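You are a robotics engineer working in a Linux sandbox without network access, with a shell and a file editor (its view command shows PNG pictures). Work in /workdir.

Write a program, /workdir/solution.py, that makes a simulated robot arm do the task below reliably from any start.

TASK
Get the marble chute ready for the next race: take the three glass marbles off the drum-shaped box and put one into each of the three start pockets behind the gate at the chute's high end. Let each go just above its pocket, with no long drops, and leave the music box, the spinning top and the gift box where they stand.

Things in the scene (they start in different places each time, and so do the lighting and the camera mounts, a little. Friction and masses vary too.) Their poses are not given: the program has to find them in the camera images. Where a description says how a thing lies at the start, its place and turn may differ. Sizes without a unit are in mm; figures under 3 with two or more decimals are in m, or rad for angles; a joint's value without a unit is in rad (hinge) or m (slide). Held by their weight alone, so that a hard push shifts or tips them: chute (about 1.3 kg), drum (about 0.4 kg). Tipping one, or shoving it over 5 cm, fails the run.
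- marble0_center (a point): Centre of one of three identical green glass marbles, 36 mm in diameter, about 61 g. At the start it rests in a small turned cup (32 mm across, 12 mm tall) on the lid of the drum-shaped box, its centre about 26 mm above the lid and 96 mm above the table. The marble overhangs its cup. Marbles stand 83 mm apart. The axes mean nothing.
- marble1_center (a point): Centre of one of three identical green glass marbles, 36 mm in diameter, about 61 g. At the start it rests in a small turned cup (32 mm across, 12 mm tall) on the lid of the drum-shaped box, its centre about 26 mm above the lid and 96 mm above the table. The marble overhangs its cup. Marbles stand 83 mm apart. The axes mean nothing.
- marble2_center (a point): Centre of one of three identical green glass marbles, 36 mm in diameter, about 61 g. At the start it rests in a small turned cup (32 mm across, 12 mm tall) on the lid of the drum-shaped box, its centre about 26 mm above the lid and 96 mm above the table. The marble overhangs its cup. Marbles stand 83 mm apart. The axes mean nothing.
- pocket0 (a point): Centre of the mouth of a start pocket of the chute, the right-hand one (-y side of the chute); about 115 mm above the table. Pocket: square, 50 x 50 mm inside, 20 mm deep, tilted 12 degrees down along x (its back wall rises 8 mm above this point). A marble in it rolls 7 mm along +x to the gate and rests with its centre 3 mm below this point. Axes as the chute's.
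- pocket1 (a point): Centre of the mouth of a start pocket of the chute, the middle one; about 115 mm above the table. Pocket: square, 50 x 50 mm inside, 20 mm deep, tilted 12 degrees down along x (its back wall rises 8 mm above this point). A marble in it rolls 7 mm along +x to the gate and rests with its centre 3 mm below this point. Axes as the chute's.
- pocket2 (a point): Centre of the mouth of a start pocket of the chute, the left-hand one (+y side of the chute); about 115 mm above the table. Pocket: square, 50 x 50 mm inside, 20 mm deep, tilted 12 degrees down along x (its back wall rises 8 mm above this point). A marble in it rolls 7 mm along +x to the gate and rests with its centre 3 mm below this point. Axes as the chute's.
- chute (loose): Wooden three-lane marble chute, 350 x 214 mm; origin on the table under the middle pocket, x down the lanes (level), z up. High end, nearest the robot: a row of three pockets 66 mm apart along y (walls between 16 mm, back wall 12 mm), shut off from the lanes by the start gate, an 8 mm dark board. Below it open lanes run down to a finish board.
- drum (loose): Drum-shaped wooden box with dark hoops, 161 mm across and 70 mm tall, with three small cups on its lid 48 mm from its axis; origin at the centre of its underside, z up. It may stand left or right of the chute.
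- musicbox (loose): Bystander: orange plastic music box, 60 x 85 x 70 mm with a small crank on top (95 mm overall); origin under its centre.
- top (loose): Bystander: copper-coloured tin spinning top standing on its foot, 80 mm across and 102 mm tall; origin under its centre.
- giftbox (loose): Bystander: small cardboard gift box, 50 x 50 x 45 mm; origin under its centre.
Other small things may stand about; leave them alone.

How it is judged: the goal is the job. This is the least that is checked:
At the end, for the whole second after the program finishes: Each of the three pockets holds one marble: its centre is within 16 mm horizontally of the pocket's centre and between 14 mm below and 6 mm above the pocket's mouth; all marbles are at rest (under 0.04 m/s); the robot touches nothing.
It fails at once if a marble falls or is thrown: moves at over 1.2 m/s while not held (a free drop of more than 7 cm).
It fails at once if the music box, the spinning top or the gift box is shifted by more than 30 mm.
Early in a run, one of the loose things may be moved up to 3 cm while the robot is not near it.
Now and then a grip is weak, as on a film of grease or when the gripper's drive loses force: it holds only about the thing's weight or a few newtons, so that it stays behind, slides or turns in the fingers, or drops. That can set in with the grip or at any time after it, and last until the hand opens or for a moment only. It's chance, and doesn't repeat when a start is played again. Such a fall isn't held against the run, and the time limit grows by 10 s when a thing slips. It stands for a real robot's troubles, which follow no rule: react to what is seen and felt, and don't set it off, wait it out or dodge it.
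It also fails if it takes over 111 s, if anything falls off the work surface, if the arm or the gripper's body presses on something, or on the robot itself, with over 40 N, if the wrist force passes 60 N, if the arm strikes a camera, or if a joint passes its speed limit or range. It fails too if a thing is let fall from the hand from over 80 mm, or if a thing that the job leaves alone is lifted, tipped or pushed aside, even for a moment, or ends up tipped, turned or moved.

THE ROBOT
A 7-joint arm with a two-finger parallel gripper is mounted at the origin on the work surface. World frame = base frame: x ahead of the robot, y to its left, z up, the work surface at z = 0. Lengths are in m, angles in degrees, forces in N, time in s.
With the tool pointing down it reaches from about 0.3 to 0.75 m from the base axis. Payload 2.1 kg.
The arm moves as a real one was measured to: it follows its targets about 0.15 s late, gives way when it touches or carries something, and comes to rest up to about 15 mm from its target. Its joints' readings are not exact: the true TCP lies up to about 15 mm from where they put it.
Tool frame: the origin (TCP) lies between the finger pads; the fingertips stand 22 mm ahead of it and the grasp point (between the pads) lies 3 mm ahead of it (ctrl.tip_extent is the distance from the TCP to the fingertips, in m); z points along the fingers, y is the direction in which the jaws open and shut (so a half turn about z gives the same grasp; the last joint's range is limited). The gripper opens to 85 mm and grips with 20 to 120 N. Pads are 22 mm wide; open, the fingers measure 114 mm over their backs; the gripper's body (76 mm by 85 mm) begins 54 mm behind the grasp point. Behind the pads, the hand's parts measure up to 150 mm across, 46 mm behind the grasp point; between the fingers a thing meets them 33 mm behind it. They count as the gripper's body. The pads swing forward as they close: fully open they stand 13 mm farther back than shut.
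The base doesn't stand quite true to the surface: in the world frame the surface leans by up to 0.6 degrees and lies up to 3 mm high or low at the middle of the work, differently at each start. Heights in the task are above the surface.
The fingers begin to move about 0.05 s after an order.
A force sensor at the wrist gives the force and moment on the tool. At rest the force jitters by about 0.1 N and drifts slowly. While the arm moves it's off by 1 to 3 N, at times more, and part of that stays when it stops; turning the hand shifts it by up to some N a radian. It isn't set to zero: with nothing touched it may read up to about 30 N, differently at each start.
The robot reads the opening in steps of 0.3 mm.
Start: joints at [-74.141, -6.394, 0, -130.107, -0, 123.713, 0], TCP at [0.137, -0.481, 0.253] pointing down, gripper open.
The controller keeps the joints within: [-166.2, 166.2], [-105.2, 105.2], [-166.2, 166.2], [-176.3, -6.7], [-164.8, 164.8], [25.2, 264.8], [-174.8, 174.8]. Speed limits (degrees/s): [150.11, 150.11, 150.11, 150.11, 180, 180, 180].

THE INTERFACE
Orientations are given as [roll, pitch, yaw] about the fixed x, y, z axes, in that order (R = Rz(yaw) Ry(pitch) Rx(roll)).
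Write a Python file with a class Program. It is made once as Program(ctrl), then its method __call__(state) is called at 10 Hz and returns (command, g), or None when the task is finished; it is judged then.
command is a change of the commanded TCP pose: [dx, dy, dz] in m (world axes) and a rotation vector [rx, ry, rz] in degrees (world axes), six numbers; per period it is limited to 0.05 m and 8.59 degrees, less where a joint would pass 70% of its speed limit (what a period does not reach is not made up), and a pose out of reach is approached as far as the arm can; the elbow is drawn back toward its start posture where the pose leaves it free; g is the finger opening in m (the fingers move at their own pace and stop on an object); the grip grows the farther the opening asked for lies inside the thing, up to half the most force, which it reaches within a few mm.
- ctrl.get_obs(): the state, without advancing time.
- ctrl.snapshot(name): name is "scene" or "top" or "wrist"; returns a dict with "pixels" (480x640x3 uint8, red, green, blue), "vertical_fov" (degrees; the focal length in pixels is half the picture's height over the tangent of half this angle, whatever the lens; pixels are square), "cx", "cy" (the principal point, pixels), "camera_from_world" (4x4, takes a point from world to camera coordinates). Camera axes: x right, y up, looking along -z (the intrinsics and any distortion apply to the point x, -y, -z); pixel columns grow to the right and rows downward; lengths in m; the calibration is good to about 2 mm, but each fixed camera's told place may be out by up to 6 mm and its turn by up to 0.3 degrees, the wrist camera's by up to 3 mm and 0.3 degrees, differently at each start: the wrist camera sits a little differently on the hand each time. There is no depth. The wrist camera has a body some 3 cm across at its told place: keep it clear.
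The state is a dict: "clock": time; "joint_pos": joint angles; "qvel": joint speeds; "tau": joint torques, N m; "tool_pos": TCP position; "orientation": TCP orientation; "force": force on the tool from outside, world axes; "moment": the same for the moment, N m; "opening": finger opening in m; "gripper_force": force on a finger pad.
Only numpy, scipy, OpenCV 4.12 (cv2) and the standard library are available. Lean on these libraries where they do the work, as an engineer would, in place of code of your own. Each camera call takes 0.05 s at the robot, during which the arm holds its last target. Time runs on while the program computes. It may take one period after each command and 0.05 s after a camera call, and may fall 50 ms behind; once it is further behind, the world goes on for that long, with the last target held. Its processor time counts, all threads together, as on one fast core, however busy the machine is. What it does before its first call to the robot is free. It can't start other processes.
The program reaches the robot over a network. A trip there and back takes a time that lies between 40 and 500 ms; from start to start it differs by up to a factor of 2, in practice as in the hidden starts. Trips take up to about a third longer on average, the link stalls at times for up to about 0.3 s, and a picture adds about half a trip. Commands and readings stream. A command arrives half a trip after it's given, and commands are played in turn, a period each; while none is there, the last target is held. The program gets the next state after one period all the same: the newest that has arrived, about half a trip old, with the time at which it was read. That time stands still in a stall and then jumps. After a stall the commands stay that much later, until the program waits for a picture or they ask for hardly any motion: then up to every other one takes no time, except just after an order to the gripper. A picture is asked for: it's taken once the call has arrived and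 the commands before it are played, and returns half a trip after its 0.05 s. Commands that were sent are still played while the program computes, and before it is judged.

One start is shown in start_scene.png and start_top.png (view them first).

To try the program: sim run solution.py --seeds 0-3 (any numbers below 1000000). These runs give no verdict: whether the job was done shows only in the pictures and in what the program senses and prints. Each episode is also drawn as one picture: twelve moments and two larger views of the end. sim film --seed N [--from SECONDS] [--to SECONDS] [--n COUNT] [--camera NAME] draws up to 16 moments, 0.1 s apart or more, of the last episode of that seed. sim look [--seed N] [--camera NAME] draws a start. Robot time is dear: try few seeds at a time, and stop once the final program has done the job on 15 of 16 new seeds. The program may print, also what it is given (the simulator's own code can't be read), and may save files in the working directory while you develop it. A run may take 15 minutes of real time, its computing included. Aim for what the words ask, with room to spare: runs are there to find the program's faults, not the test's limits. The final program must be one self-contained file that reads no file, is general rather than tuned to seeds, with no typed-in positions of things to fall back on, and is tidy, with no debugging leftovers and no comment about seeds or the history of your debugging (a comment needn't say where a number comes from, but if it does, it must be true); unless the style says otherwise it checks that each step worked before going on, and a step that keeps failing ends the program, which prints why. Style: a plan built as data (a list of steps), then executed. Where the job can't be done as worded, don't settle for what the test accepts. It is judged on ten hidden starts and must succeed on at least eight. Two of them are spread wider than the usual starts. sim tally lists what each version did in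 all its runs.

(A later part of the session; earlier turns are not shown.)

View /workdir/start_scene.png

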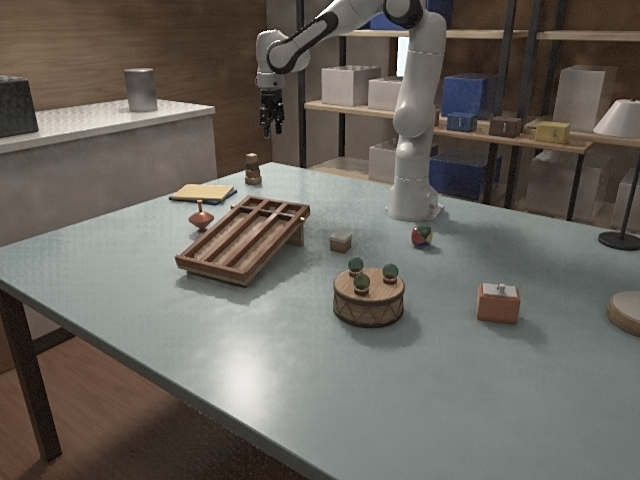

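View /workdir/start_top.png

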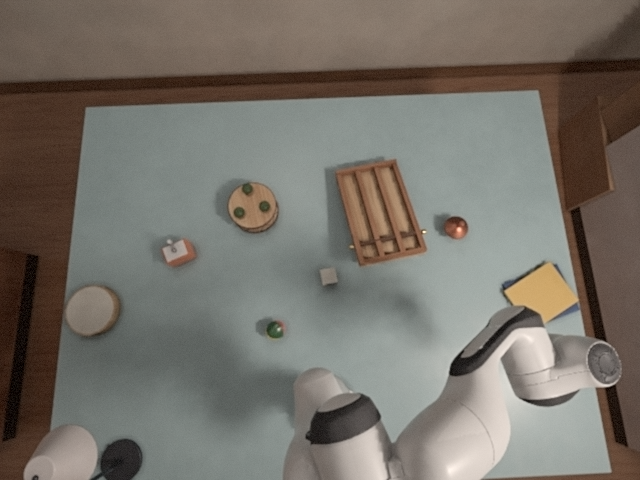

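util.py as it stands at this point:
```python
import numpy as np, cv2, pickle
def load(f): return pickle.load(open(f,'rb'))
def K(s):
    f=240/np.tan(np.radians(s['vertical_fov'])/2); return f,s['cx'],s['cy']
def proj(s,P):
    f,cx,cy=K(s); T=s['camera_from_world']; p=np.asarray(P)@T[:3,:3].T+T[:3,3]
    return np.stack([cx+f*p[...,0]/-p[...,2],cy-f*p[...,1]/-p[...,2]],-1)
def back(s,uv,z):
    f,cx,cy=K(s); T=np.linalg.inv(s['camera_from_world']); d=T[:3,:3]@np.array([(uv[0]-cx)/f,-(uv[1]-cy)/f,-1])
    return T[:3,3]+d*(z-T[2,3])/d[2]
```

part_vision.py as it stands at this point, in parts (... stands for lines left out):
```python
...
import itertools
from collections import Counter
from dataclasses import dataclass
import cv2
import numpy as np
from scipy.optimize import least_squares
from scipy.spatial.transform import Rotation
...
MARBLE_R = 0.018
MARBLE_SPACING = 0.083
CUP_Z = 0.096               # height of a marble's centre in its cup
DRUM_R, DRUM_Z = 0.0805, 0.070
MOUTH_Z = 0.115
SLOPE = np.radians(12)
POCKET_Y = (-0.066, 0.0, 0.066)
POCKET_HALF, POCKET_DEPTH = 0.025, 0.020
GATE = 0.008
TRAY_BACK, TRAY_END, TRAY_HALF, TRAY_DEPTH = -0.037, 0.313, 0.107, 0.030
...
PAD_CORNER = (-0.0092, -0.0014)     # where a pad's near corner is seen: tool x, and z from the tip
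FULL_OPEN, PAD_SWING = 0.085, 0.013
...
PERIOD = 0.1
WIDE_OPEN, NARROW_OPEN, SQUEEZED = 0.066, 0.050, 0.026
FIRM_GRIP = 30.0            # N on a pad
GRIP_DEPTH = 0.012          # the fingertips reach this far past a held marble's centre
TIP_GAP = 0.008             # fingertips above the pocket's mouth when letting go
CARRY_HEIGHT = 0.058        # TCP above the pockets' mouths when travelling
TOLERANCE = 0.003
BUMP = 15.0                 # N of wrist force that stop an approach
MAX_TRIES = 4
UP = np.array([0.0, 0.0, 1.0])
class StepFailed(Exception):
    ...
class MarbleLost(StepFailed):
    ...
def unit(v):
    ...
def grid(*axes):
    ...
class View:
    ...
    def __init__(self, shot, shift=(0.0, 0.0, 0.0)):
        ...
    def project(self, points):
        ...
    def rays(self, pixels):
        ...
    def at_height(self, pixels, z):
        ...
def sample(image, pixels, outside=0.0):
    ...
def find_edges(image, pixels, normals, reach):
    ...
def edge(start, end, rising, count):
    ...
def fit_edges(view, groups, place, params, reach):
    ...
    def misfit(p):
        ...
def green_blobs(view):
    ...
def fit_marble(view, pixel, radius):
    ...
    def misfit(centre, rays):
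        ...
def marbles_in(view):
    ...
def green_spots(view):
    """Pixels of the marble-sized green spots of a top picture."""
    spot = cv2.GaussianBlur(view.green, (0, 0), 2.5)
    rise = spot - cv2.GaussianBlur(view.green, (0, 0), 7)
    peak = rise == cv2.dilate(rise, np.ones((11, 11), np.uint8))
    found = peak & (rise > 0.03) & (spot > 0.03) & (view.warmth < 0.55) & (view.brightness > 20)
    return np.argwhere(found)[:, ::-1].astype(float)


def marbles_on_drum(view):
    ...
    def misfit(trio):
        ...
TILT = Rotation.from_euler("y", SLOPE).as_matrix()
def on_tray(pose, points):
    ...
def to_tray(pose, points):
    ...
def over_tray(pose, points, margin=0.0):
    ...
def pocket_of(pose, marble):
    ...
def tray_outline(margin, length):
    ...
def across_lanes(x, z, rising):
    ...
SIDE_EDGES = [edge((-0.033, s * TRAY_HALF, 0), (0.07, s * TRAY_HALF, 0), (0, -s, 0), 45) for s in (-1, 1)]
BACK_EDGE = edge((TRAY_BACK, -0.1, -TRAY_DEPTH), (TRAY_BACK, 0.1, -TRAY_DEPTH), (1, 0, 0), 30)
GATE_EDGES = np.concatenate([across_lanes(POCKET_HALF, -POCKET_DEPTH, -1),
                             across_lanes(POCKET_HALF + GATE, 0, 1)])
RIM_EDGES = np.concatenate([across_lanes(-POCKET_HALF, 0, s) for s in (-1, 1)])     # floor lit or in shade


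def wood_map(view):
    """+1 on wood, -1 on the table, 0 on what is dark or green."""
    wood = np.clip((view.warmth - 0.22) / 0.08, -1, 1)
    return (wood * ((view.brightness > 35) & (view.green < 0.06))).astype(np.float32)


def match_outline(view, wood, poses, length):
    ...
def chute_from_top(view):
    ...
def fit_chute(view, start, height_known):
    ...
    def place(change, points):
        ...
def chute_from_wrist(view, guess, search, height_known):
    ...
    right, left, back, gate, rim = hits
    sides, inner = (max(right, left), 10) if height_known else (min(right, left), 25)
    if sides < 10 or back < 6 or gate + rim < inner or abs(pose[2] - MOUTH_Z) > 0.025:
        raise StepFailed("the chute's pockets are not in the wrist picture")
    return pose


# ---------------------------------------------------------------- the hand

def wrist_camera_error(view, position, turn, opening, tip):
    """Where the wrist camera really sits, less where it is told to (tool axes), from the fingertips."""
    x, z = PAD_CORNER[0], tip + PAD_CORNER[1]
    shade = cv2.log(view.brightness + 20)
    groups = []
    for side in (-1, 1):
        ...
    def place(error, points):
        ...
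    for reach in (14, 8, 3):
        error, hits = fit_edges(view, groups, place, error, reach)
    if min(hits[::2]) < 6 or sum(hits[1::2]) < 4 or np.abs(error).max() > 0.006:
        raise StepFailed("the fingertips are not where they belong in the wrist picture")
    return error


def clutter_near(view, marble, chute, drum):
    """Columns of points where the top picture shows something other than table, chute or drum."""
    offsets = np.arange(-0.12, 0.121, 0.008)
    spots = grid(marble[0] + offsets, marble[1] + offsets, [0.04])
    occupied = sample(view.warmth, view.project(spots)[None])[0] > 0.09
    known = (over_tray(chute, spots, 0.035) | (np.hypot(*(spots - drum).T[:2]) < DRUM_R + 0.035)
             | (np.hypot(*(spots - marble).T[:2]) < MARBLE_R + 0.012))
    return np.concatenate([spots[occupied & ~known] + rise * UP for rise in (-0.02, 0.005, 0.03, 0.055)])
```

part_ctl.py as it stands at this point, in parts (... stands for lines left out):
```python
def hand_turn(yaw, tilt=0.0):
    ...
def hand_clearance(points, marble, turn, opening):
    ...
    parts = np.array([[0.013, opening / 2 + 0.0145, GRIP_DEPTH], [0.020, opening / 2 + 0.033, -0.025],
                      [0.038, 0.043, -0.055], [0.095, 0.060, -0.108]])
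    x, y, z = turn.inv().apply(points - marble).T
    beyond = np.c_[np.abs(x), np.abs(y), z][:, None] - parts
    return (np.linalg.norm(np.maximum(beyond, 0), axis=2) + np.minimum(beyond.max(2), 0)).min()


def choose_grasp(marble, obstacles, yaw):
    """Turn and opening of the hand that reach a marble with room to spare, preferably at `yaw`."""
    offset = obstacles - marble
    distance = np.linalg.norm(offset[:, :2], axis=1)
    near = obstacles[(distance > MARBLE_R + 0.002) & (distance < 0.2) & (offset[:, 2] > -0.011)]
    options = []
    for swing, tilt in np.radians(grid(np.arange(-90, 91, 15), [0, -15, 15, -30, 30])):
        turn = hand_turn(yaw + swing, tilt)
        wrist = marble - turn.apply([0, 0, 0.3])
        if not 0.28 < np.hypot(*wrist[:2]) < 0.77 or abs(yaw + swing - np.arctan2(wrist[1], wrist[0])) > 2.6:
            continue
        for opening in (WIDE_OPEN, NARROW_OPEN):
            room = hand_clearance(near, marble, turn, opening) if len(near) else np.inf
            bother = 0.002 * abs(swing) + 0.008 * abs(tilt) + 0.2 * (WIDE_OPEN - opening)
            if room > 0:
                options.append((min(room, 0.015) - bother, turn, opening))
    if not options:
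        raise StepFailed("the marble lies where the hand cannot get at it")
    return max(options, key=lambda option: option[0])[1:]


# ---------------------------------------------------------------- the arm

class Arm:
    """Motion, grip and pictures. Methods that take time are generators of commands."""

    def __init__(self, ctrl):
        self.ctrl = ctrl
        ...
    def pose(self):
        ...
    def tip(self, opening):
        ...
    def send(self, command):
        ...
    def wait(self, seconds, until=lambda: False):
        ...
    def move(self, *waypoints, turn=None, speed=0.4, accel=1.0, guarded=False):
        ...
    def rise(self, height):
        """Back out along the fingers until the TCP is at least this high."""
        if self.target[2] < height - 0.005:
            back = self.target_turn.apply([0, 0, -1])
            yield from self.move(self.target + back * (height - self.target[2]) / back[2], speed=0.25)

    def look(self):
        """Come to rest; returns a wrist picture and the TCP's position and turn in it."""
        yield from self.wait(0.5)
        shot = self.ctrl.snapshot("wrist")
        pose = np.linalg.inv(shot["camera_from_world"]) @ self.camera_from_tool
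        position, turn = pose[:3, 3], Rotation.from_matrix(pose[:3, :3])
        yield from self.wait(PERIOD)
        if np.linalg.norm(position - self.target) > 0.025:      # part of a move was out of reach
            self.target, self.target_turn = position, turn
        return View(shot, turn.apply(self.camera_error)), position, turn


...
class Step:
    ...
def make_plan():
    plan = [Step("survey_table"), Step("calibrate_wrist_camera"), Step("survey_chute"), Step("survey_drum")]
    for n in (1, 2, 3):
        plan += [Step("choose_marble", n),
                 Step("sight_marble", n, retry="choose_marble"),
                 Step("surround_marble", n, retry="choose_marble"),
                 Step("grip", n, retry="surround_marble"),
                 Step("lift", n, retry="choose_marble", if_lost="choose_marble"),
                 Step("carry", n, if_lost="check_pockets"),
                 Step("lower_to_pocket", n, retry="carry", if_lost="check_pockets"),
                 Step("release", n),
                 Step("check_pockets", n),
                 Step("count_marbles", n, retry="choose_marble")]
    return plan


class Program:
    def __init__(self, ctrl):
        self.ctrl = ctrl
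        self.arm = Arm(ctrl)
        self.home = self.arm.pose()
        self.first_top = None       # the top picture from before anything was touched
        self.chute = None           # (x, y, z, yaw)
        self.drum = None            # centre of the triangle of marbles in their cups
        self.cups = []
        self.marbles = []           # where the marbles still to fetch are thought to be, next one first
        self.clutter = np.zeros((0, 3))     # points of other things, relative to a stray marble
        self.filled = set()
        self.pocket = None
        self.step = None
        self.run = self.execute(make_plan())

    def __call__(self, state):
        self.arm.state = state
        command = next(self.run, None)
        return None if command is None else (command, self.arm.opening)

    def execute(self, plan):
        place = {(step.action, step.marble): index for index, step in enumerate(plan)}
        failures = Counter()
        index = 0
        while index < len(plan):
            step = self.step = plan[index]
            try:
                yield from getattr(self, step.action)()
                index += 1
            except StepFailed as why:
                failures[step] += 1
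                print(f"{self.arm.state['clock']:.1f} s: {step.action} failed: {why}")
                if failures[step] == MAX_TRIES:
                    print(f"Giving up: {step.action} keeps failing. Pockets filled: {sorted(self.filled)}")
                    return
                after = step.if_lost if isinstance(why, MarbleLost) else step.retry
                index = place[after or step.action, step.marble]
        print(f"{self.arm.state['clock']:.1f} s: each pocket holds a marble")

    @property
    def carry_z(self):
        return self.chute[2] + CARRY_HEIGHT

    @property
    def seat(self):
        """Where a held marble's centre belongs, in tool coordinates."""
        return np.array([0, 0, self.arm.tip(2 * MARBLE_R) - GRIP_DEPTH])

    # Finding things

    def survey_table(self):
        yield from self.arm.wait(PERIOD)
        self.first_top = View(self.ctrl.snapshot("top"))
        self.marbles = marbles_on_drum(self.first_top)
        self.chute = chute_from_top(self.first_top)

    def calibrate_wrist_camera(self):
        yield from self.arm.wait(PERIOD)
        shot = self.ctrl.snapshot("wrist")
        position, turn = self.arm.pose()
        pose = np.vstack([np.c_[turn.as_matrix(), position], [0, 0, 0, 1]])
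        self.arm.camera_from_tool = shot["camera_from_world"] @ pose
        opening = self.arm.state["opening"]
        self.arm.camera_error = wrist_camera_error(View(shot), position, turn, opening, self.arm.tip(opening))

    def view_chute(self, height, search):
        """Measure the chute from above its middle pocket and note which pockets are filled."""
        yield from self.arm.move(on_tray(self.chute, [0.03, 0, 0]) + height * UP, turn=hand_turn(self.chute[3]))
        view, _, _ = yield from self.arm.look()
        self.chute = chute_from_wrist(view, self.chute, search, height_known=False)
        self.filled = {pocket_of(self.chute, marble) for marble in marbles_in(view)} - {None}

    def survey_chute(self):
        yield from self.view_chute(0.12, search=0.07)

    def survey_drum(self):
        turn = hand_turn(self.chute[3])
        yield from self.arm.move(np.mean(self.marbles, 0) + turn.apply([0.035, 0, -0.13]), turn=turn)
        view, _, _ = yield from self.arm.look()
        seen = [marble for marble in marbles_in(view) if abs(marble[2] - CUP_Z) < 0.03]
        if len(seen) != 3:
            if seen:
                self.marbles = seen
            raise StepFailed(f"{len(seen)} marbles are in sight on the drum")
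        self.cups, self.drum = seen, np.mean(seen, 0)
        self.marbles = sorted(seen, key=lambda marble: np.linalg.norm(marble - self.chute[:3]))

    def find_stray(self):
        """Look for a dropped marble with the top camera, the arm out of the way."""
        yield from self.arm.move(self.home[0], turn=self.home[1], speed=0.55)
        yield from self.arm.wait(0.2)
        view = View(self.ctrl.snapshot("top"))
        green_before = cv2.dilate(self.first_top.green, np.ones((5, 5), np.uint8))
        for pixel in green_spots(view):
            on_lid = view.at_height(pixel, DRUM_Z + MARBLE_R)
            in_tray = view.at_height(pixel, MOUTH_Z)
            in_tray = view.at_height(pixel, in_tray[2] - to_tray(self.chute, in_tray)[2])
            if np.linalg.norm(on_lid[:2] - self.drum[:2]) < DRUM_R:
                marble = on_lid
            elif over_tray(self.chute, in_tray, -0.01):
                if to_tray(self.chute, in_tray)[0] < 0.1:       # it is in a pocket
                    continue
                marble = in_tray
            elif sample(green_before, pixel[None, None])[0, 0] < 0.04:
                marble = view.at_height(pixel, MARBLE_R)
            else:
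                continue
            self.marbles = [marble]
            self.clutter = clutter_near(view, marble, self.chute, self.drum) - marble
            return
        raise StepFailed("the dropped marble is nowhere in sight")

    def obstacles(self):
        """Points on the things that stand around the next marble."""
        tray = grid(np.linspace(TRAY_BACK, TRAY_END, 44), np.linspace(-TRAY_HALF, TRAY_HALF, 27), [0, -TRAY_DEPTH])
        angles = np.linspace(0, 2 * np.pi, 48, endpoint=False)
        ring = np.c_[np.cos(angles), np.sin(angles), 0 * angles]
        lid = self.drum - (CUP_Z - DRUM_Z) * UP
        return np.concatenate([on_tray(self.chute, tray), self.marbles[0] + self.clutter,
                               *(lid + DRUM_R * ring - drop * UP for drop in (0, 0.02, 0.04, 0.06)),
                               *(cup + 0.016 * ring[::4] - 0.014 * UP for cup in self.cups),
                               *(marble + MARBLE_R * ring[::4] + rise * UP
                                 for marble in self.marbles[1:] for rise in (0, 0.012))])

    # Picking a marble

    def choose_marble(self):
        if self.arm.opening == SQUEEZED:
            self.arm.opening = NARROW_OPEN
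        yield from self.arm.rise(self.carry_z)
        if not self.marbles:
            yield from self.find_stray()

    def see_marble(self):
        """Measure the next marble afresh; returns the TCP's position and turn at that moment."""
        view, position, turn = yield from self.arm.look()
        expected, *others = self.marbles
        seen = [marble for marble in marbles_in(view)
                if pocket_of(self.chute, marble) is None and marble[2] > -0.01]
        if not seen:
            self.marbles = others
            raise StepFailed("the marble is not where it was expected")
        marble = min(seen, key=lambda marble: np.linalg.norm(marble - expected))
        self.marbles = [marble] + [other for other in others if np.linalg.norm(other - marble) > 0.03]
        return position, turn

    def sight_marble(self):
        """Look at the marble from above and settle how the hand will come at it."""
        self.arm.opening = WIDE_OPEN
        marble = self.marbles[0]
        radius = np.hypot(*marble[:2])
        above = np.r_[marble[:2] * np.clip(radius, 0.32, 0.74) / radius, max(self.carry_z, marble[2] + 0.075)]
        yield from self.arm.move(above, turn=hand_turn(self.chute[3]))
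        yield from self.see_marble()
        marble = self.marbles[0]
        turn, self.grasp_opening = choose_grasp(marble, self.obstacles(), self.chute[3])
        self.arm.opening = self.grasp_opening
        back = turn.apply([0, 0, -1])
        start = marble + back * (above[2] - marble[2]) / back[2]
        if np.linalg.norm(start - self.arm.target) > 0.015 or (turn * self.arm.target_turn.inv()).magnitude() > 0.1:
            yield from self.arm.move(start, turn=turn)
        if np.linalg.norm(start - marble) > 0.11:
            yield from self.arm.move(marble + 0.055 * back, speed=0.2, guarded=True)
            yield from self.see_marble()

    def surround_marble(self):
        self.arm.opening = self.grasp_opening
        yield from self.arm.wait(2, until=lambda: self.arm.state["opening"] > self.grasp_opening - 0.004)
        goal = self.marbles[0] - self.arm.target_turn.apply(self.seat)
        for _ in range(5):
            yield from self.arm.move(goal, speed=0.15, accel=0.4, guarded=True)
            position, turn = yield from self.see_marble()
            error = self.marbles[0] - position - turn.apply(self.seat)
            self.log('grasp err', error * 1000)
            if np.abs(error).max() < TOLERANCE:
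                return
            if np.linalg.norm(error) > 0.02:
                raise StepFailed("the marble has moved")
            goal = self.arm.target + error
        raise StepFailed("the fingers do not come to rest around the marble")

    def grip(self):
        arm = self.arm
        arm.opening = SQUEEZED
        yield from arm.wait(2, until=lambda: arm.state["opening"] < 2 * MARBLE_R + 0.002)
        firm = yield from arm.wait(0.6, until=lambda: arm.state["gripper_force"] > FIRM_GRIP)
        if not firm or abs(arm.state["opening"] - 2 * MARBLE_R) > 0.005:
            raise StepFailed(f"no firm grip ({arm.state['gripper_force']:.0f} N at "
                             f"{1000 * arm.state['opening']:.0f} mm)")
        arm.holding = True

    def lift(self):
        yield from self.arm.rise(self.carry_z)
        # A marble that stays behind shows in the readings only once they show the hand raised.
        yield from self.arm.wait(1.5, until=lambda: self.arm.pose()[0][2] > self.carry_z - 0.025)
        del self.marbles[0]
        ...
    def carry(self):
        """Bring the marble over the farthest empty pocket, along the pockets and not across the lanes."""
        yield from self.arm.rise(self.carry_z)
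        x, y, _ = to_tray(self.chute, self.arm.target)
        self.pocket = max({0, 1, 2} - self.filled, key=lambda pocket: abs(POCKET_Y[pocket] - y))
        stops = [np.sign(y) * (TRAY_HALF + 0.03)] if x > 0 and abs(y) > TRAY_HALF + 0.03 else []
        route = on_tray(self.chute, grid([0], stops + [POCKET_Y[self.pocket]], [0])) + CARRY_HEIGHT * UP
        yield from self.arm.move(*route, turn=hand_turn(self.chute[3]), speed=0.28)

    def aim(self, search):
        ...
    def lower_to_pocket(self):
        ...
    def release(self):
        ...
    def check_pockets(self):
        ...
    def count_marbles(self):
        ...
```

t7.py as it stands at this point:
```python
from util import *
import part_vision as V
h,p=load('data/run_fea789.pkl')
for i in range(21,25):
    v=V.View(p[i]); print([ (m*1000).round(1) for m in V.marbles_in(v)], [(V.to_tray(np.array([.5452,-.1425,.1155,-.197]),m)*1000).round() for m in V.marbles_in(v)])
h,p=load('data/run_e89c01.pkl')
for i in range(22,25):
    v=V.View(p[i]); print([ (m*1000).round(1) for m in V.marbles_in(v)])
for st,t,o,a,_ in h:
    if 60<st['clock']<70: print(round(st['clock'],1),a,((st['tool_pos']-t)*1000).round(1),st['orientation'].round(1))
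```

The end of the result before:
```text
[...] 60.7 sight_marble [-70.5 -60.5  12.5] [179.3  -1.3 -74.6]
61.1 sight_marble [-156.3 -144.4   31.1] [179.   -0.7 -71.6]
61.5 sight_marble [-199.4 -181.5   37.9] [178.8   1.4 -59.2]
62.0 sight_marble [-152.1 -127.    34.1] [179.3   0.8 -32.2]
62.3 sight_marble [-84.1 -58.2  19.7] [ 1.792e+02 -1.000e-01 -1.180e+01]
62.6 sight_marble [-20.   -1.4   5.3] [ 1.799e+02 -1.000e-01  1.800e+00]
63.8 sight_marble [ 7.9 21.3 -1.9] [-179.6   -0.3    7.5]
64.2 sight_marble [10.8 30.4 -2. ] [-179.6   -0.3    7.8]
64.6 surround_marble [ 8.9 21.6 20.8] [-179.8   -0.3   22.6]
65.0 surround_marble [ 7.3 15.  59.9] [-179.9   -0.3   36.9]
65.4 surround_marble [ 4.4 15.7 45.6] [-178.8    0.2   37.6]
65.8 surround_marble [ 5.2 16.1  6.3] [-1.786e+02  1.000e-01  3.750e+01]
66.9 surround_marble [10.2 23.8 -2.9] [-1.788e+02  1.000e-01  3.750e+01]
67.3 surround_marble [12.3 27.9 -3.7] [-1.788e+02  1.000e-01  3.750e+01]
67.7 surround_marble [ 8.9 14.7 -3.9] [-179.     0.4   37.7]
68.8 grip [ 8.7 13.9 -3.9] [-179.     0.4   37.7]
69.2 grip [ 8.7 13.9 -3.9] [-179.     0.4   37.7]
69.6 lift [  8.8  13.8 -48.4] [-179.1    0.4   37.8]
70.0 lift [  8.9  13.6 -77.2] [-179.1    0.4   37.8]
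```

```bash
cd /workdir; python - <<'E'
s=open('part_vision.py').read()
s=s[:s.index('def clutter_near')].rstrip()+'\n'
s=s.replace('''"""Pixels of the marble-sized green spots of a top picture."""''','''"""Pixels of the marble-sized green spots in a fixed camera's picture."""''')
s=s.replace('''def wood_map(view):''','''CHUTE_POINTS = np.concatenate([
    grid(np.linspace(TRAY_BACK, TRAY_END, 36), np.linspace(-TRAY_HALF, TRAY_HALF, 22), [0, -TRAY_DEPTH]),
    grid([0.022, 0.036], [-0.123, 0.123], [-0.003, -0.017]),                                # the gate's knobs
    grid([-0.01, 0.01], np.linspace(-0.097, 0.097, 20), np.arange(-0.11, -0.03, 0.015)) @ TILT])  # the leg


def wood_map(view):''').replace('''in shade


CHUTE_P''','''in shade
CHUTE_P''')
s=s.replace('''# ---------------------------------------------------------------- the hand
''','''# ---------------------------------------------------------------- dropped marbles

def on_drum(drum, points, margin=0.0):
    return np.linalg.norm((points - drum)[..., :2], axis=-1) < DRUM_R + margin


def stray_in(view, before, chute, drum):
    """A marble outside the pockets in a fixed camera's picture, or None.

    What was already green on the table in the picture `before` is not a marble.
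    """
    green_before = cv2.dilate(before.green, np.ones((5, 5), np.uint8))
    for pixel in green_spots(view):
        ray = view.rays(pixel)
        start, ahead = to_tray(chute, view.origin + np.outer([0, 1], ray))
        in_tray = view.origin + ray * start[2] / (start[2] - ahead[2])
        on_lid, on_table = view.at_height(pixel, DRUM_Z + MARBLE_R), view.at_height(pixel, MARBLE_R)
        if on_drum(drum, on_lid):
            return on_lid
        if over_tray(chute, in_tray, -0.01):
            if to_tray(chute, in_tray)[0] > 0.1:
                return in_tray
        elif sample(green_before, pixel[None, None])[0, 0] < 0.04 and 0.15 < np.hypot(*on_table[:2]) < 1.0:
            return on_table
    return None


def clutter_near(view, marble, chute, drum):
    """Columns of points where the top picture shows something other than table, chute, drum or marble."""
    offsets = np.arange(-0.24, 0.241, 0.01)
    spots = grid(marble[0] + offsets, marble[1] + offsets, [0.04])
    pixels = view.project(spots)
    other = sample(np.maximum(np.abs(view.warmth), 2 * np.abs(view.green)), pixels[None])[0] > 0.11
    other &= np.linalg.norm((view.at_height(pixels, marble[2]) - marble)[:, :2], axis=1) > 0.035
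    for z in (0.0, 0.04, 0.08, 0.12):
        points = view.at_height(pixels, z)
        other &= ~over_tray(chute, points, 0.025) & ~on_drum(drum, points, 0.015)
    return np.concatenate([spots[other] + rise * UP for rise in (-0.02, 0.005, 0.03, 0.06)])


# ---------------------------------------------------------------- the hand
''')
open('part_vision.py','w').write(s)

s=open('part_ctl.py').read()
a=s.index('def choose_grasp'); b=s.index('# ---------------------------------------------------------------- the arm')
s=s[:a]+'''def choose_grasp(marble, obstacles, yaw):
    """The roomiest way to reach a marble, preferably upright at `yaw`: (room, turn, opening)."""
    offset = obstacles - marble
    distance = np.linalg.norm(offset[:, :2], axis=1)
    near = obstacles[(distance > MARBLE_R + 0.002) & (distance < 0.26) & (offset[:, 2] > -0.011)]
    options = []
    for swing, tilt in np.radians(grid(np.arange(-90, 91, 15), [0, -15, 15, -30, 30, -45, 45])):
        turn = hand_turn(yaw + swing, tilt)
        wrist = marble - turn.apply([0, 0, 0.3])
        if not 0.28 < np.hypot(*wrist[:2]) < 0.77 or abs(yaw + swing - np.arctan2(wrist[1], wrist[0])) > 2.6:
            continue
        for opening in (WIDE_OPEN, NARROW_OPEN):
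            bother = 0.002 * abs(swing) + 0.006 * abs(tilt) + 0.2 * (WIDE_OPEN - opening)
            room = hand_clearance(near, marble, turn, opening) if len(near) else np.inf
            options.append((min(room, 0.012) - bother, room, turn, opening))
    if not options:
        raise StepFailed("the marble lies out of reach")
    return max(options, key=lambda option: (option[1] > 0, option[0]))[1:]


'''+s[b:]
s=s.replace("> 0.025:      # part","> 0.015:      # part")
s=s.replace("        self.first_top = None       # the top picture from before anything was touched\n","        self.before = {}            # the fixed cameras' pictures from before anything was touched\n")
s=s.replace('''        self.first_top = View(self.ctrl.snapshot("top"))
        self.marbles = marbles_on_drum(self.first_top)
        self.chute = chute_from_top(self.first_top)
''','''        self.before = {name: View(self.ctrl.snapshot(name)) for name in ("top", "scene")}
        self.marbles = marbles_on_drum(self.before["top"])
        self.chute = chute_from_top(self.before["top"])
''')
a=s.index('    def find_stray'); b=s.index('    # Picking a marble')
s=s[:a]+'''    def find_stray(self):
        """Look for a dropped marble with the fixed cameras, the arm out of their way."""
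        yield from self.arm.move(self.home[0], turn=self.home[1])
        yield from self.arm.wait(0.2)
        top = View(self.ctrl.snapshot("top"))
        shift = np.r_[(self.chute - chute_from_top(top))[:2], 0]    # from the cameras' frame to the arm's
        top.origin += shift
        marble = stray_in(top, self.before["top"], self.chute, self.drum)
        if marble is None:
            marble = stray_in(View(self.ctrl.snapshot("scene"), shift), self.before["scene"], self.chute, self.drum)
        if marble is None:
            raise StepFailed("the dropped marble is nowhere in sight")
        self.marbles = [marble]
        self.clutter = clutter_near(top, marble, self.chute, self.drum)
        self.log('stray', marble * 1000, to_tray(self.chute, marble) * 1000, len(self.clutter))

    def obstacles(self):
        """Points on the things that stand around the next marble."""
        angles = np.linspace(0, 2 * np.pi, 48, endpoint=False)
        ring = np.c_[np.cos(angles), np.sin(angles), 0 * angles]
        lid = self.drum - (CUP_Z - DRUM_Z) * UP
        return np.concatenate([on_tray(self.chute, CHUTE_POINTS), self.clutter,
                               *(lid + DRUM_R * ring - drop * UP for drop in (0, 0.02, 0.04, 0.06)),
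                               *(cup + 0.016 * ring[::4] - 0.014 * UP for cup in self.cups),
                               *(marble + MARBLE_R * ring[::4] + rise * UP
                                 for marble in self.marbles[1:] for rise in (0, 0.012))])

'''+s[b:]
s=s.replace("# points of other things, relative to a stray marble","# points of other things around a dropped marble")
a=s.index('    def see_marble'); b=s.index('    def grip(self)')
s=s[:a]+'''    def see_marble(self):
        """Measure the next marble afresh; returns the TCP's position and turn at that moment."""
        view, position, turn = yield from self.arm.look()
        expected, *others = self.marbles
        seen = sorted((marble for marble in marbles_in(view) if pocket_of(self.chute, marble) is None),
                      key=lambda marble: np.linalg.norm(marble - expected))
        if not seen or np.linalg.norm(seen[0] - expected) > 0.07:
            self.marbles = others
            raise StepFailed("the marble is not where it was expected")
        neighbours = [m for m in seen[1:] if on_drum(self.drum, m) and abs(m[2] - self.drum[2]) < 0.015]
        self.marbles = seen[:1]
        for marble in others + neighbours:
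            if all(np.linalg.norm(marble - known) > 0.03 for known in self.marbles):
                self.marbles.append(marble)
        return position, turn

    def line_up(self):
        """Choose a grasp and go to where its approach begins; returns the room that it leaves."""
        marble = self.marbles[0]
        room, turn, self.grasp_opening = choose_grasp(marble, self.obstacles(), self.chute[3])
        self.log('grasp', round(room * 1000), turn.as_euler('xyz', degrees=True), self.grasp_opening, marble * 1000)
        self.arm.opening = self.grasp_opening
        back = turn.apply([0, 0, -1])
        start = marble + back * max(self.carry_z - marble[2], 0.075) / back[2]
        if np.linalg.norm(start - self.arm.target) > 0.015 or (turn * self.arm.target_turn.inv()).magnitude() > 0.1:
            yield from self.arm.move(start, turn=turn)
        return room

    def sight_marble(self):
        yield from self.line_up()
        yield from self.see_marble()
        if (yield from self.line_up()) <= 0:
            raise StepFailed("the marble lies where the hand cannot get at it")
        if np.linalg.norm(self.marbles[0] - self.arm.target) > 0.11:      # too far to go in one move
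            nearer = self.marbles[0] - self.arm.target_turn.apply([0, 0, 0.055])
            yield from self.arm.move(nearer, speed=0.2, guarded=True)
            yield from self.see_marble()

    def surround_marble(self):
        arm = self.arm
        arm.opening = self.grasp_opening
        yield from arm.wait(2, until=lambda: arm.state["opening"] > self.grasp_opening - 0.004)
        # Tilted fingers stay a little high, to keep their lower corners off the table.
        offset = min(0.003, 0.008 * abs(arm.target_turn.apply([1, 0, 0])[2])) * UP
        goal = self.marbles[0] + offset - arm.target_turn.apply(self.seat)
        for _ in range(5):
            yield from arm.move(goal, speed=0.15, accel=0.4, guarded=True)
            position, turn = yield from self.see_marble()
            error = self.marbles[0] + offset - position - turn.apply(self.seat)
            self.log('grasp err', error * 1000)
            if np.abs(error).max() < TOLERANCE:
                return
            if np.linalg.norm(error) > 0.02:
                raise StepFailed("the marble has moved")
            goal = arm.target + error
        raise StepFailed("the fingers do not come to rest around the marble")

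'''+s[b:]
s=s.replace("        self.pocket = None\n","        self.grasp_opening = WIDE_OPEN\n        self.pocket = None\n").replace("speed=0.28","speed=0.25")
open('part_ctl.py','w').write(s)
E
cat > t8.py <<'E'
exec(open('part_vision.py').read()+open('part_ctl.py').read())
from util import load
import time
np.set_printoptions(precision=1,suppress=True)
h,p=load('data/run_fea789.pkl'); ch=np.array([.5452,-.1425,.1155,-.197]); dr=np.array([.5568,.254,.0996])
top=View(p[20]); top.origin+=np.r_[(ch-chute_from_top(top))[:2],0]
m=stray_in(top,View(p[0]),ch,dr); print(m*1000); cl=clutter_near(top,m,ch,dr); print(len(cl))
im=cv2.resize(p[20]['pixels'][...,::-1],None,fx=3,fy=3)
for q in top.project(cl[len(cl)//4:len(cl)//2]): cv2.circle(im,tuple((q*3+1).astype(int)),2,(0,0,255),-1)
cv2.imwrite('m.png',im[350:1100,450:1500])
ob=np.concatenate([on_tray(ch,CHUTE_POINTS),cl])
for l in [(5,116),(30,100),(60,95),(-30,0),(-30,80),(-45,0),(150,115),(40,85)]:
    mm=np.r_[ch[:2]+Rotation.from_euler('z',ch[3]).apply([l[0]/1000,l[1]/1000,0])[:2],.018]
    t=time.process_time();r=choose_grasp(mm,ob,ch[3]);print(l,round(r[0]*1000),r[1].as_euler('xyz',degrees=True),r[2],round(time.process_time()-t,2))
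d=load('data/start_0.pkl');v=View(d['scene']);print(green_spots(v))
E
python t8.py
```

View /workdir/m.png

```text
[569.2 -22.3  18. ]
80
(5, 116) 4 [180.   45.   63.7] 0.066 0.08
(30, 100) -6 [180.   45.   63.7] 0.066 0.08
(60, 95) -6 [180.   45.   78.7] 0.066 0.08
(-30, 0) 3 [180.  -45.  -11.3] 0.066 0.08
(-30, 80) -8 [180.  -45.   18.7] 0.05 0.07
(-45, 0) 17 [180.  -45.  -11.3] 0.066 0.07
(150, 115) 8 [180.  -45.  -86.3] 0.066 0.06
(40, 85) -12 [180.   45.   63.7] 0.066 0.08
[[177. 197.]
 [288. 210.]
 [266. 216.]
 [294. 219.]
 [419. 228.]]
```

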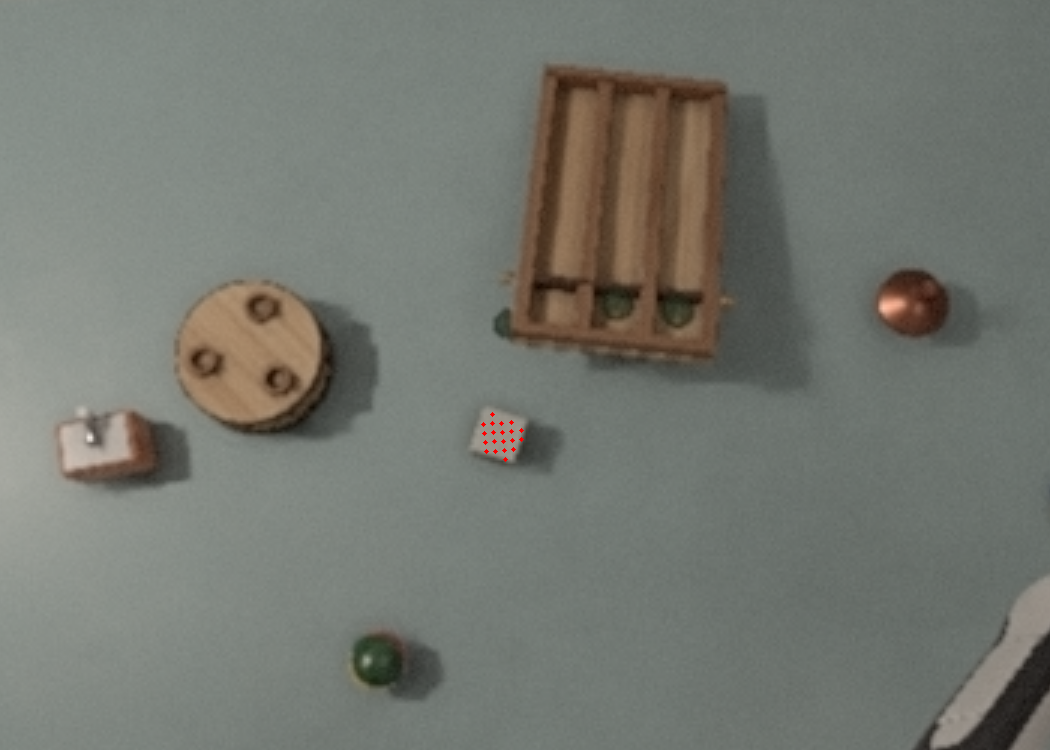

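```bash
cd /workdir; mk(){ (cat part_vision.py part_ctl.py part_dev.py; echo "DROP_N=$1; DROP_F=$2"; cat part_drop.py) > drop_$3.py; }
mk 3 0.4 b; mk 1 0.22 c
sim run drop_b.py --seeds 2,7 > o1.txt;  sim run drop_c.py --seeds 6,12 >o2.txt; cat o1.txt o2.txt; for i in $(cat o1.txt o2.txt | awk '/saved/{print $2}'); do echo == $i; awk '/stray/{f=1} f' data/run_$i.log | head -24; done
```

```text
seed 2: stopped at 41.08 s: the program stopped with an error, or used up its computing time (41.08 s)
  peaks (forces smoothed over 0.04 s; joint_speed as a share of its limit): {'wrist_N': 2.74, 'joint_speed': 0.25}
  printed:
    Traceback (most recent call last):
      File "/workdir/drop_b.py", line 829, in __call__
        r=super().__call__(st)
      File "/workdir/drop_b.py", line 815, in __call__
        r = super().__call__(st)
      File "/workdir/drop_b.py", line 570, in __call__
        command = next(self.run, None)
      File "/workdir/drop_b.py", line 580, in execute
        yield from getattr(self, step.action)()
      File "/workdir/drop_b.py", line 705, in sight_marble
        yield from self.line_up()
      File "/workdir/drop_b.py", line 696, in line_up
        self.log('grasp', round(room * 1000), turn.as_euler('xyz', degrees=True), self.grasp_opening, marble * 1000)
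                          ~~~~~^^^^^^^^^^^^^
    OverflowError: cannot convert float infinity to integer
seed 7: stopped at 38.61 s: the program stopped with an error, or used up its computing time (38.61 s)
  peaks (forces smoothed over 0.04 s; joint_speed as a share of its limit): {'wrist_N': 2.55, 'joint_speed': 0.29}
  printed:
    Traceback (most recent call last):
      File "/workdir/drop_b.py", line 829, in __call__
        r=super().__call__(st)
      File "/workdir/drop_b.py", line 815, in __call__
        r = super().__call__(st)
      File "/workdir/drop_b.py", line 570, in __call__
        command = next(self.run, None)
      File "/workdir/drop_b.py", line 580, in execute
        yield from getattr(self, step.action)()
      File "/workdir/drop_b.py", line 705, in sight_marble
        yield from self.line_up()
      File "/workdir/drop_b.py", line 696, in line_up
        self.log('grasp', round(room * 1000), turn.as_euler('xyz', degrees=True), self.grasp_opening, marble * 1000)
                          ~~~~~^^^^^^^^^^^^^
    OverflowError: cannot convert float infinity to integer
seed 2 drawn, picture: /workdir/pics/film_23_2.png
seed 7 drawn, picture: /workdir/pics/film_23_7.png
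2 run
seed 6: stopped at 37.54 s: the program stopped with an error, or used up its computing time (37.54 s, 0.05 s of it while the program computed)
  peaks (forces smoothed over 0.04 s; joint_speed as a share of its limit): {'wrist_N': 2.59, 'joint_speed': 0.25}
  printed:
    Traceback (most recent call last):
      File "/workdir/drop_c.py", line 829, in __call__
        r=super().__call__(st)
      File "/workdir/drop_c.py", line 815, in __call__
        r = super().__call__(st)
      File "/workdir/drop_c.py", line 570, in __call__
        command = next(self.run, None)
      File "/workdir/drop_c.py", line 580, in execute
        yield from getattr(self, step.action)()
      File "/workdir/drop_c.py", line 707, in sight_marble
        if (yield from self.line_up()) <= 0:
            ^^^^^^^^^^^^^^^^^^^^^^^^^
      File "/workdir/drop_c.py", line 696, in line_up
        self.log('grasp', round(room * 1000), turn.as_euler('xyz', degrees=True), self.grasp_opening, marble * 1000)
                          ~~~~~^^^^^^^^^^^^^
    OverflowError: cannot convert float infinity to integer
    DROP at 15.375 [547.8 160.8 176. ]
    16.4 s: carry failed: the marble slipped out of the fingers
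    18.5 s: count_marbles failed: only 0 of the pockets hold a marble
seed 12: stopped at 39.48 s: the program stopped with an error, or used up its computing time (39.48 s, 0.05 s of it while the program computed)
  peaks (forces smoothed over 0.04 s; joint_speed as a share of its limit): {'wrist_N': 2.46, 'joint_speed': 0.38}
  printed:
    Traceback (most recent call last):
      File "/workdir/drop_c.py", line 829, in __call__
        r=super().__call__(st)
      File "/workdir/drop_c.py", line 815, in __call__
        r = super().__call__(st)
      File "/workdir/drop_c.py", line 570, in __call__
        command = next(self.run, None)
      File "/workdir/drop_c.py", line 580, in execute
        yield from getattr(self, step.action)()
      File "/workdir/drop_c.py", line 705, in sight_marble
        yield from self.line_up()
      File "/workdir/drop_c.py", line 696, in line_up
        self.log('grasp', round(room * 1000), turn.as_euler('xyz', degrees=True), self.grasp_opening, marble * 1000)
                          ~~~~~^^^^^^^^^^^^^
    OverflowError: cannot convert float infinity to integer
    DROP at 18.1083 [429.2  -2.4 172.8]
    18.9 s: carry failed: the marble slipped out of the fingers
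    21.0 s: count_marbles failed: only 0 of the pockets hold a marble
seed 6 drawn, picture: /workdir/pics/film_25_6.png
seed 12 drawn, picture: /workdir/pics/film_25_12.png
2 run
```

```bash
cd /workdir; sed -i 's/round(room \* 1000)/np.round(room * 1000)/' part_ctl.py; mk(){ (cat part_vision.py part_ctl.py part_dev.py; echo "DROP_N=$1; DROP_F=$2"; cat part_drop.py) > drop_$3.py; }
mk 3 0.4 b; mk 1 0.22 c
sim run drop_b.py --seeds 2,7 > o1.txt;  sim run drop_c.py --seeds 6,12 >o2.txt; cat o1.txt o2.txt; for i in $(cat o1.txt o2.txt | awk '/saved/{print $2}'); do echo == $i; awk '/stray/{f=1} f' data/run_$i.log | head -24; done
```

```text
seed 2: ran (82.7 s, 0.12 s of it while the program computed)
  peaks (forces smoothed over 0.04 s; joint_speed as a share of its limit): {'wrist_N': 2.74, 'joint_speed': 0.46}
  printed:
    DROP at 50.35 [552.7 138.8 173.4]
    51.1 s: carry failed: the marble slipped out of the fingers
    53.2 s: count_marbles failed: only 2 of the pockets hold a marble
    81.1 s: each pocket holds a marble
    saved e37826 cam [-1.9  0.7 -0.6] chute [ 545.3 -142.6  115.5  -11.3] drum [556.8 253.9  99.5] pics 30
seed 7: ran (75.61 s, 0.11 s of it while the program computed)
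  peaks (forces smoothed over 0.04 s; joint_speed as a share of its limit): {'wrist_N': 3.53, 'joint_speed': 0.69}
  printed:
    DROP at 46.7833 [ 462.4 -152.7  176.6]
    47.6 s: carry failed: the marble slipped out of the fingers
    49.7 s: count_marbles failed: only 2 of the pockets hold a marble
    74.1 s: each pocket holds a marble
    saved ea9628 cam [ 0.5 -0.6  0.4] chute [430.6 185.  118.6  -7.1] drum [ 535.7 -312.6   99.6] pics 27
seed 2 drawn, picture: /workdir/pics/film_27_2.png
seed 7 drawn, picture: /workdir/pics/film_27_7.png
2 run
seed 6: ran (75.5 s, 0.19 s of it while the program computed)
  peaks (forces smoothed over 0.04 s; joint_speed as a share of its limit): {'wrist_N': 2.8, 'joint_speed': 0.65}
  printed:
    DROP at 15.375 [547.9 160.8 175.9]
    16.4 s: carry failed: the marble slipped out of the fingers
    18.5 s: count_marbles failed: only 0 of the pockets hold a marble
    73.9 s: each pocket holds a marble
    saved 26fc61 cam [0.3 0.9 1.7] chute [ 546.7 -153.5  118.3   -3.1] drum [536.5 318.1  99.5] pics 29
seed 12: ran (91.56 s, 0.17 s of it while the program computed)
  peaks (forces smoothed over 0.04 s; joint_speed as a share of its limit): {'wrist_N': 5.96, 'joint_speed': 0.7}
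  printed:
    DROP at 18.1083 [429.2  -2.4 172.8]
    18.9 s: carry failed: the marble slipped out of the fingers
    21.0 s: count_marbles failed: only 0 of the pockets hold a marble
    54.9 s: lower_to_pocket failed: the chute's pockets are not in the wrist picture
    90.0 s: each pocket holds a marble
    saved 7f4466 cam [1.4 0.  1.5] chute [429.2 285.1 115.2  -6.6] drum [ 452.6 -162.1   98.1] pics 35
seed 6 drawn, picture: /workdir/pics/film_29_6.png
seed 12 drawn, picture: /workdir/pics/film_29_12.png
2 run
== e37826
55.5 stray [562.1 -21.7  18. ] [ 13.4 121.8 -96.9] 80
55.5 grasp 4.0 [180.  -30.  -86.3] 0.066 [562.1 -21.7  18. ]
55.5 >> sight_marble 3 22 {0, 1}
60.2 grasp 2.0 [180.   45.   63.7] 0.066 [571.1 -29.6  21.2]
66.1 >> surround_marble 3 24 {0, 1}
68.2 grasp err [-3.5  3.   2. ]
69.6 grasp err [ 0.3  0.5 -0.1]
69.6 >> grip 3 26 {0, 1}
70.3 >> lift 3 26 {0, 1}
71.8 >> carry 3 26 {0, 1}
73.7 >> lower_to_pocket 3 26 {0, 1}
74.9 aim [ 0 28 29 26 24] held [1.8 0.3 9.1] err [ -0.5   4.8 -27.3]
76.8 aim [ 0 19 24 14 16] held [1.9 0.3 9.2] err [ 3.2 -1.3 -2.5]
78.2 aim [ 0 19 23 13 19] held [1.9 0.2 9.3] err [ 1.7 -1.9 -0.8]
78.2 >> release 3 29 {0, 1}
78.7 >> check_pockets 3 29 {0, 1}
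81.1 >> count_marbles 3 30 {0, 1, 2}
== ea9628
52.7 stray [427.1  46.9  18. ] [  34.2 -136.9  -95.9] 56
52.7 grasp 16.0 [180.  -30.   68.1] 0.066 [427.1  46.9  18. ]
52.7 >> sight_marble 3 19 {1, 2}
57.5 grasp 12.0 [180.  -30.   53.1] 0.066 [418.2  44.1  17.3]
60.1 >> surround_marble 3 21 {1, 2}
62.2 grasp err [ 4.8 -3.8 -0.2]
63.6 grasp err [-0.8 -0.8 -1.7]
63.6 >> grip 3 23 {1, 2}
64.2 >> lift 3 23 {1, 2}
65.5 >> carry 3 23 {1, 2}
67.1 >> lower_to_pocket 3 23 {1, 2}
68.1 aim [27 18 14 16 18] held [-3.7 -0.  11.5] err [ -2.    1.6 -29. ]
69.9 aim [19  8 20 14 11] held [-3.2  0.  12.1] err [ 4.9  0.8 -2.4]
71.4 aim [20  4 19 15  9] held [-3.1  0.  12.1] err [2.7 1.5 0.5]
71.4 >> release 3 26 {1, 2}
71.8 >> check_pockets 3 26 {1, 2}
74.1 >> count_marbles 3 27 {0, 1, 2}
== 26fc61
53.5 stray [519.3 -21.6  18. ] [ -12.9  130.3 -105.2] 96
53.5 grasp 19.0 [180.  -30.  -78.1] 0.066 [519.3 -21.6  18. ]
53.5 >> sight_marble 3 21 {0, 1}
57.8 grasp 15.0 [180.  -30.  -78.1] 0.066 [530.  -20.8  23.8]
59.9 >> surround_marble 3 23 {0, 1}
61.9 grasp err [ 3.2  3.3 -1.3]
63.2 grasp err [-0.7  1.3 -1.2]
63.2 >> grip 3 25 {0, 1}
63.8 >> lift 3 25 {0, 1}
65.0 >> carry 3 25 {0, 1}
66.8 >> lower_to_pocket 3 25 {0, 1}
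67.9 aim [ 0 29 30 11 18] held [-3.4 -0.2 11.1] err [  4.5   4.8 -28.5]
69.9 aim [ 0 20 28  8 13] held [-3.9 -0.2  9.9] err [ 7.2 -0.1 -1.6]
71.4 aim [ 0 21 28  9 13] held [-3.5 -0.2 11. ] err [-0.8 -0.5 -0.1]
71.4 >> release 3 28 {0, 1}
71.8 >> check_pockets 3 28 {0, 1}
73.9 >> count_marbles 3 29 {0, 1, 2}
== 7f4466
66.5 stray [403.1 177.3  18. ] [  21.1 -114.1  -95. ] 140
66.5 grasp 2.0 [180.   45.  -83.6] 0.066 [403.1 177.3  18. ]
66.5 >> sight_marble 3 27 {0, 2}
70.4 grasp 4.0 [180.  -30.   66.4] 0.066 [392.8 178.5   6.9]
76.0 >> surround_marble 3 29 {0, 2}
78.0 grasp err [ 4.5 -1.9 -0. ]
79.3 grasp err [ 0.7 -2.5 -1.7]
79.3 >> grip 3 31 {0, 2}
79.9 >> lift 3 31 {0, 2}
81.2 >> carry 3 31 {0, 2}
83.0 >> lower_to_pocket 3 31 {0, 2}
84.1 aim [28 32 28 14  9] held [-4.7  0.3 10.5] err [ 13.8  -4.8 -27.8]
86.1 aim [21 34 24 10  3] held [-4.4  0.2 10.8] err [ 4.8  4.5 -1.6]
87.7 aim [23 33 27 16  3] held [-4.7  0.3 10.3] err [ 0.1  1.1 -1. ]
87.7 >> release 3 34 {0, 2}
88.1 >> check_pockets 3 34 {0, 2}
90.0 >> count_marbles 3 35 {0, 1, 2}
```

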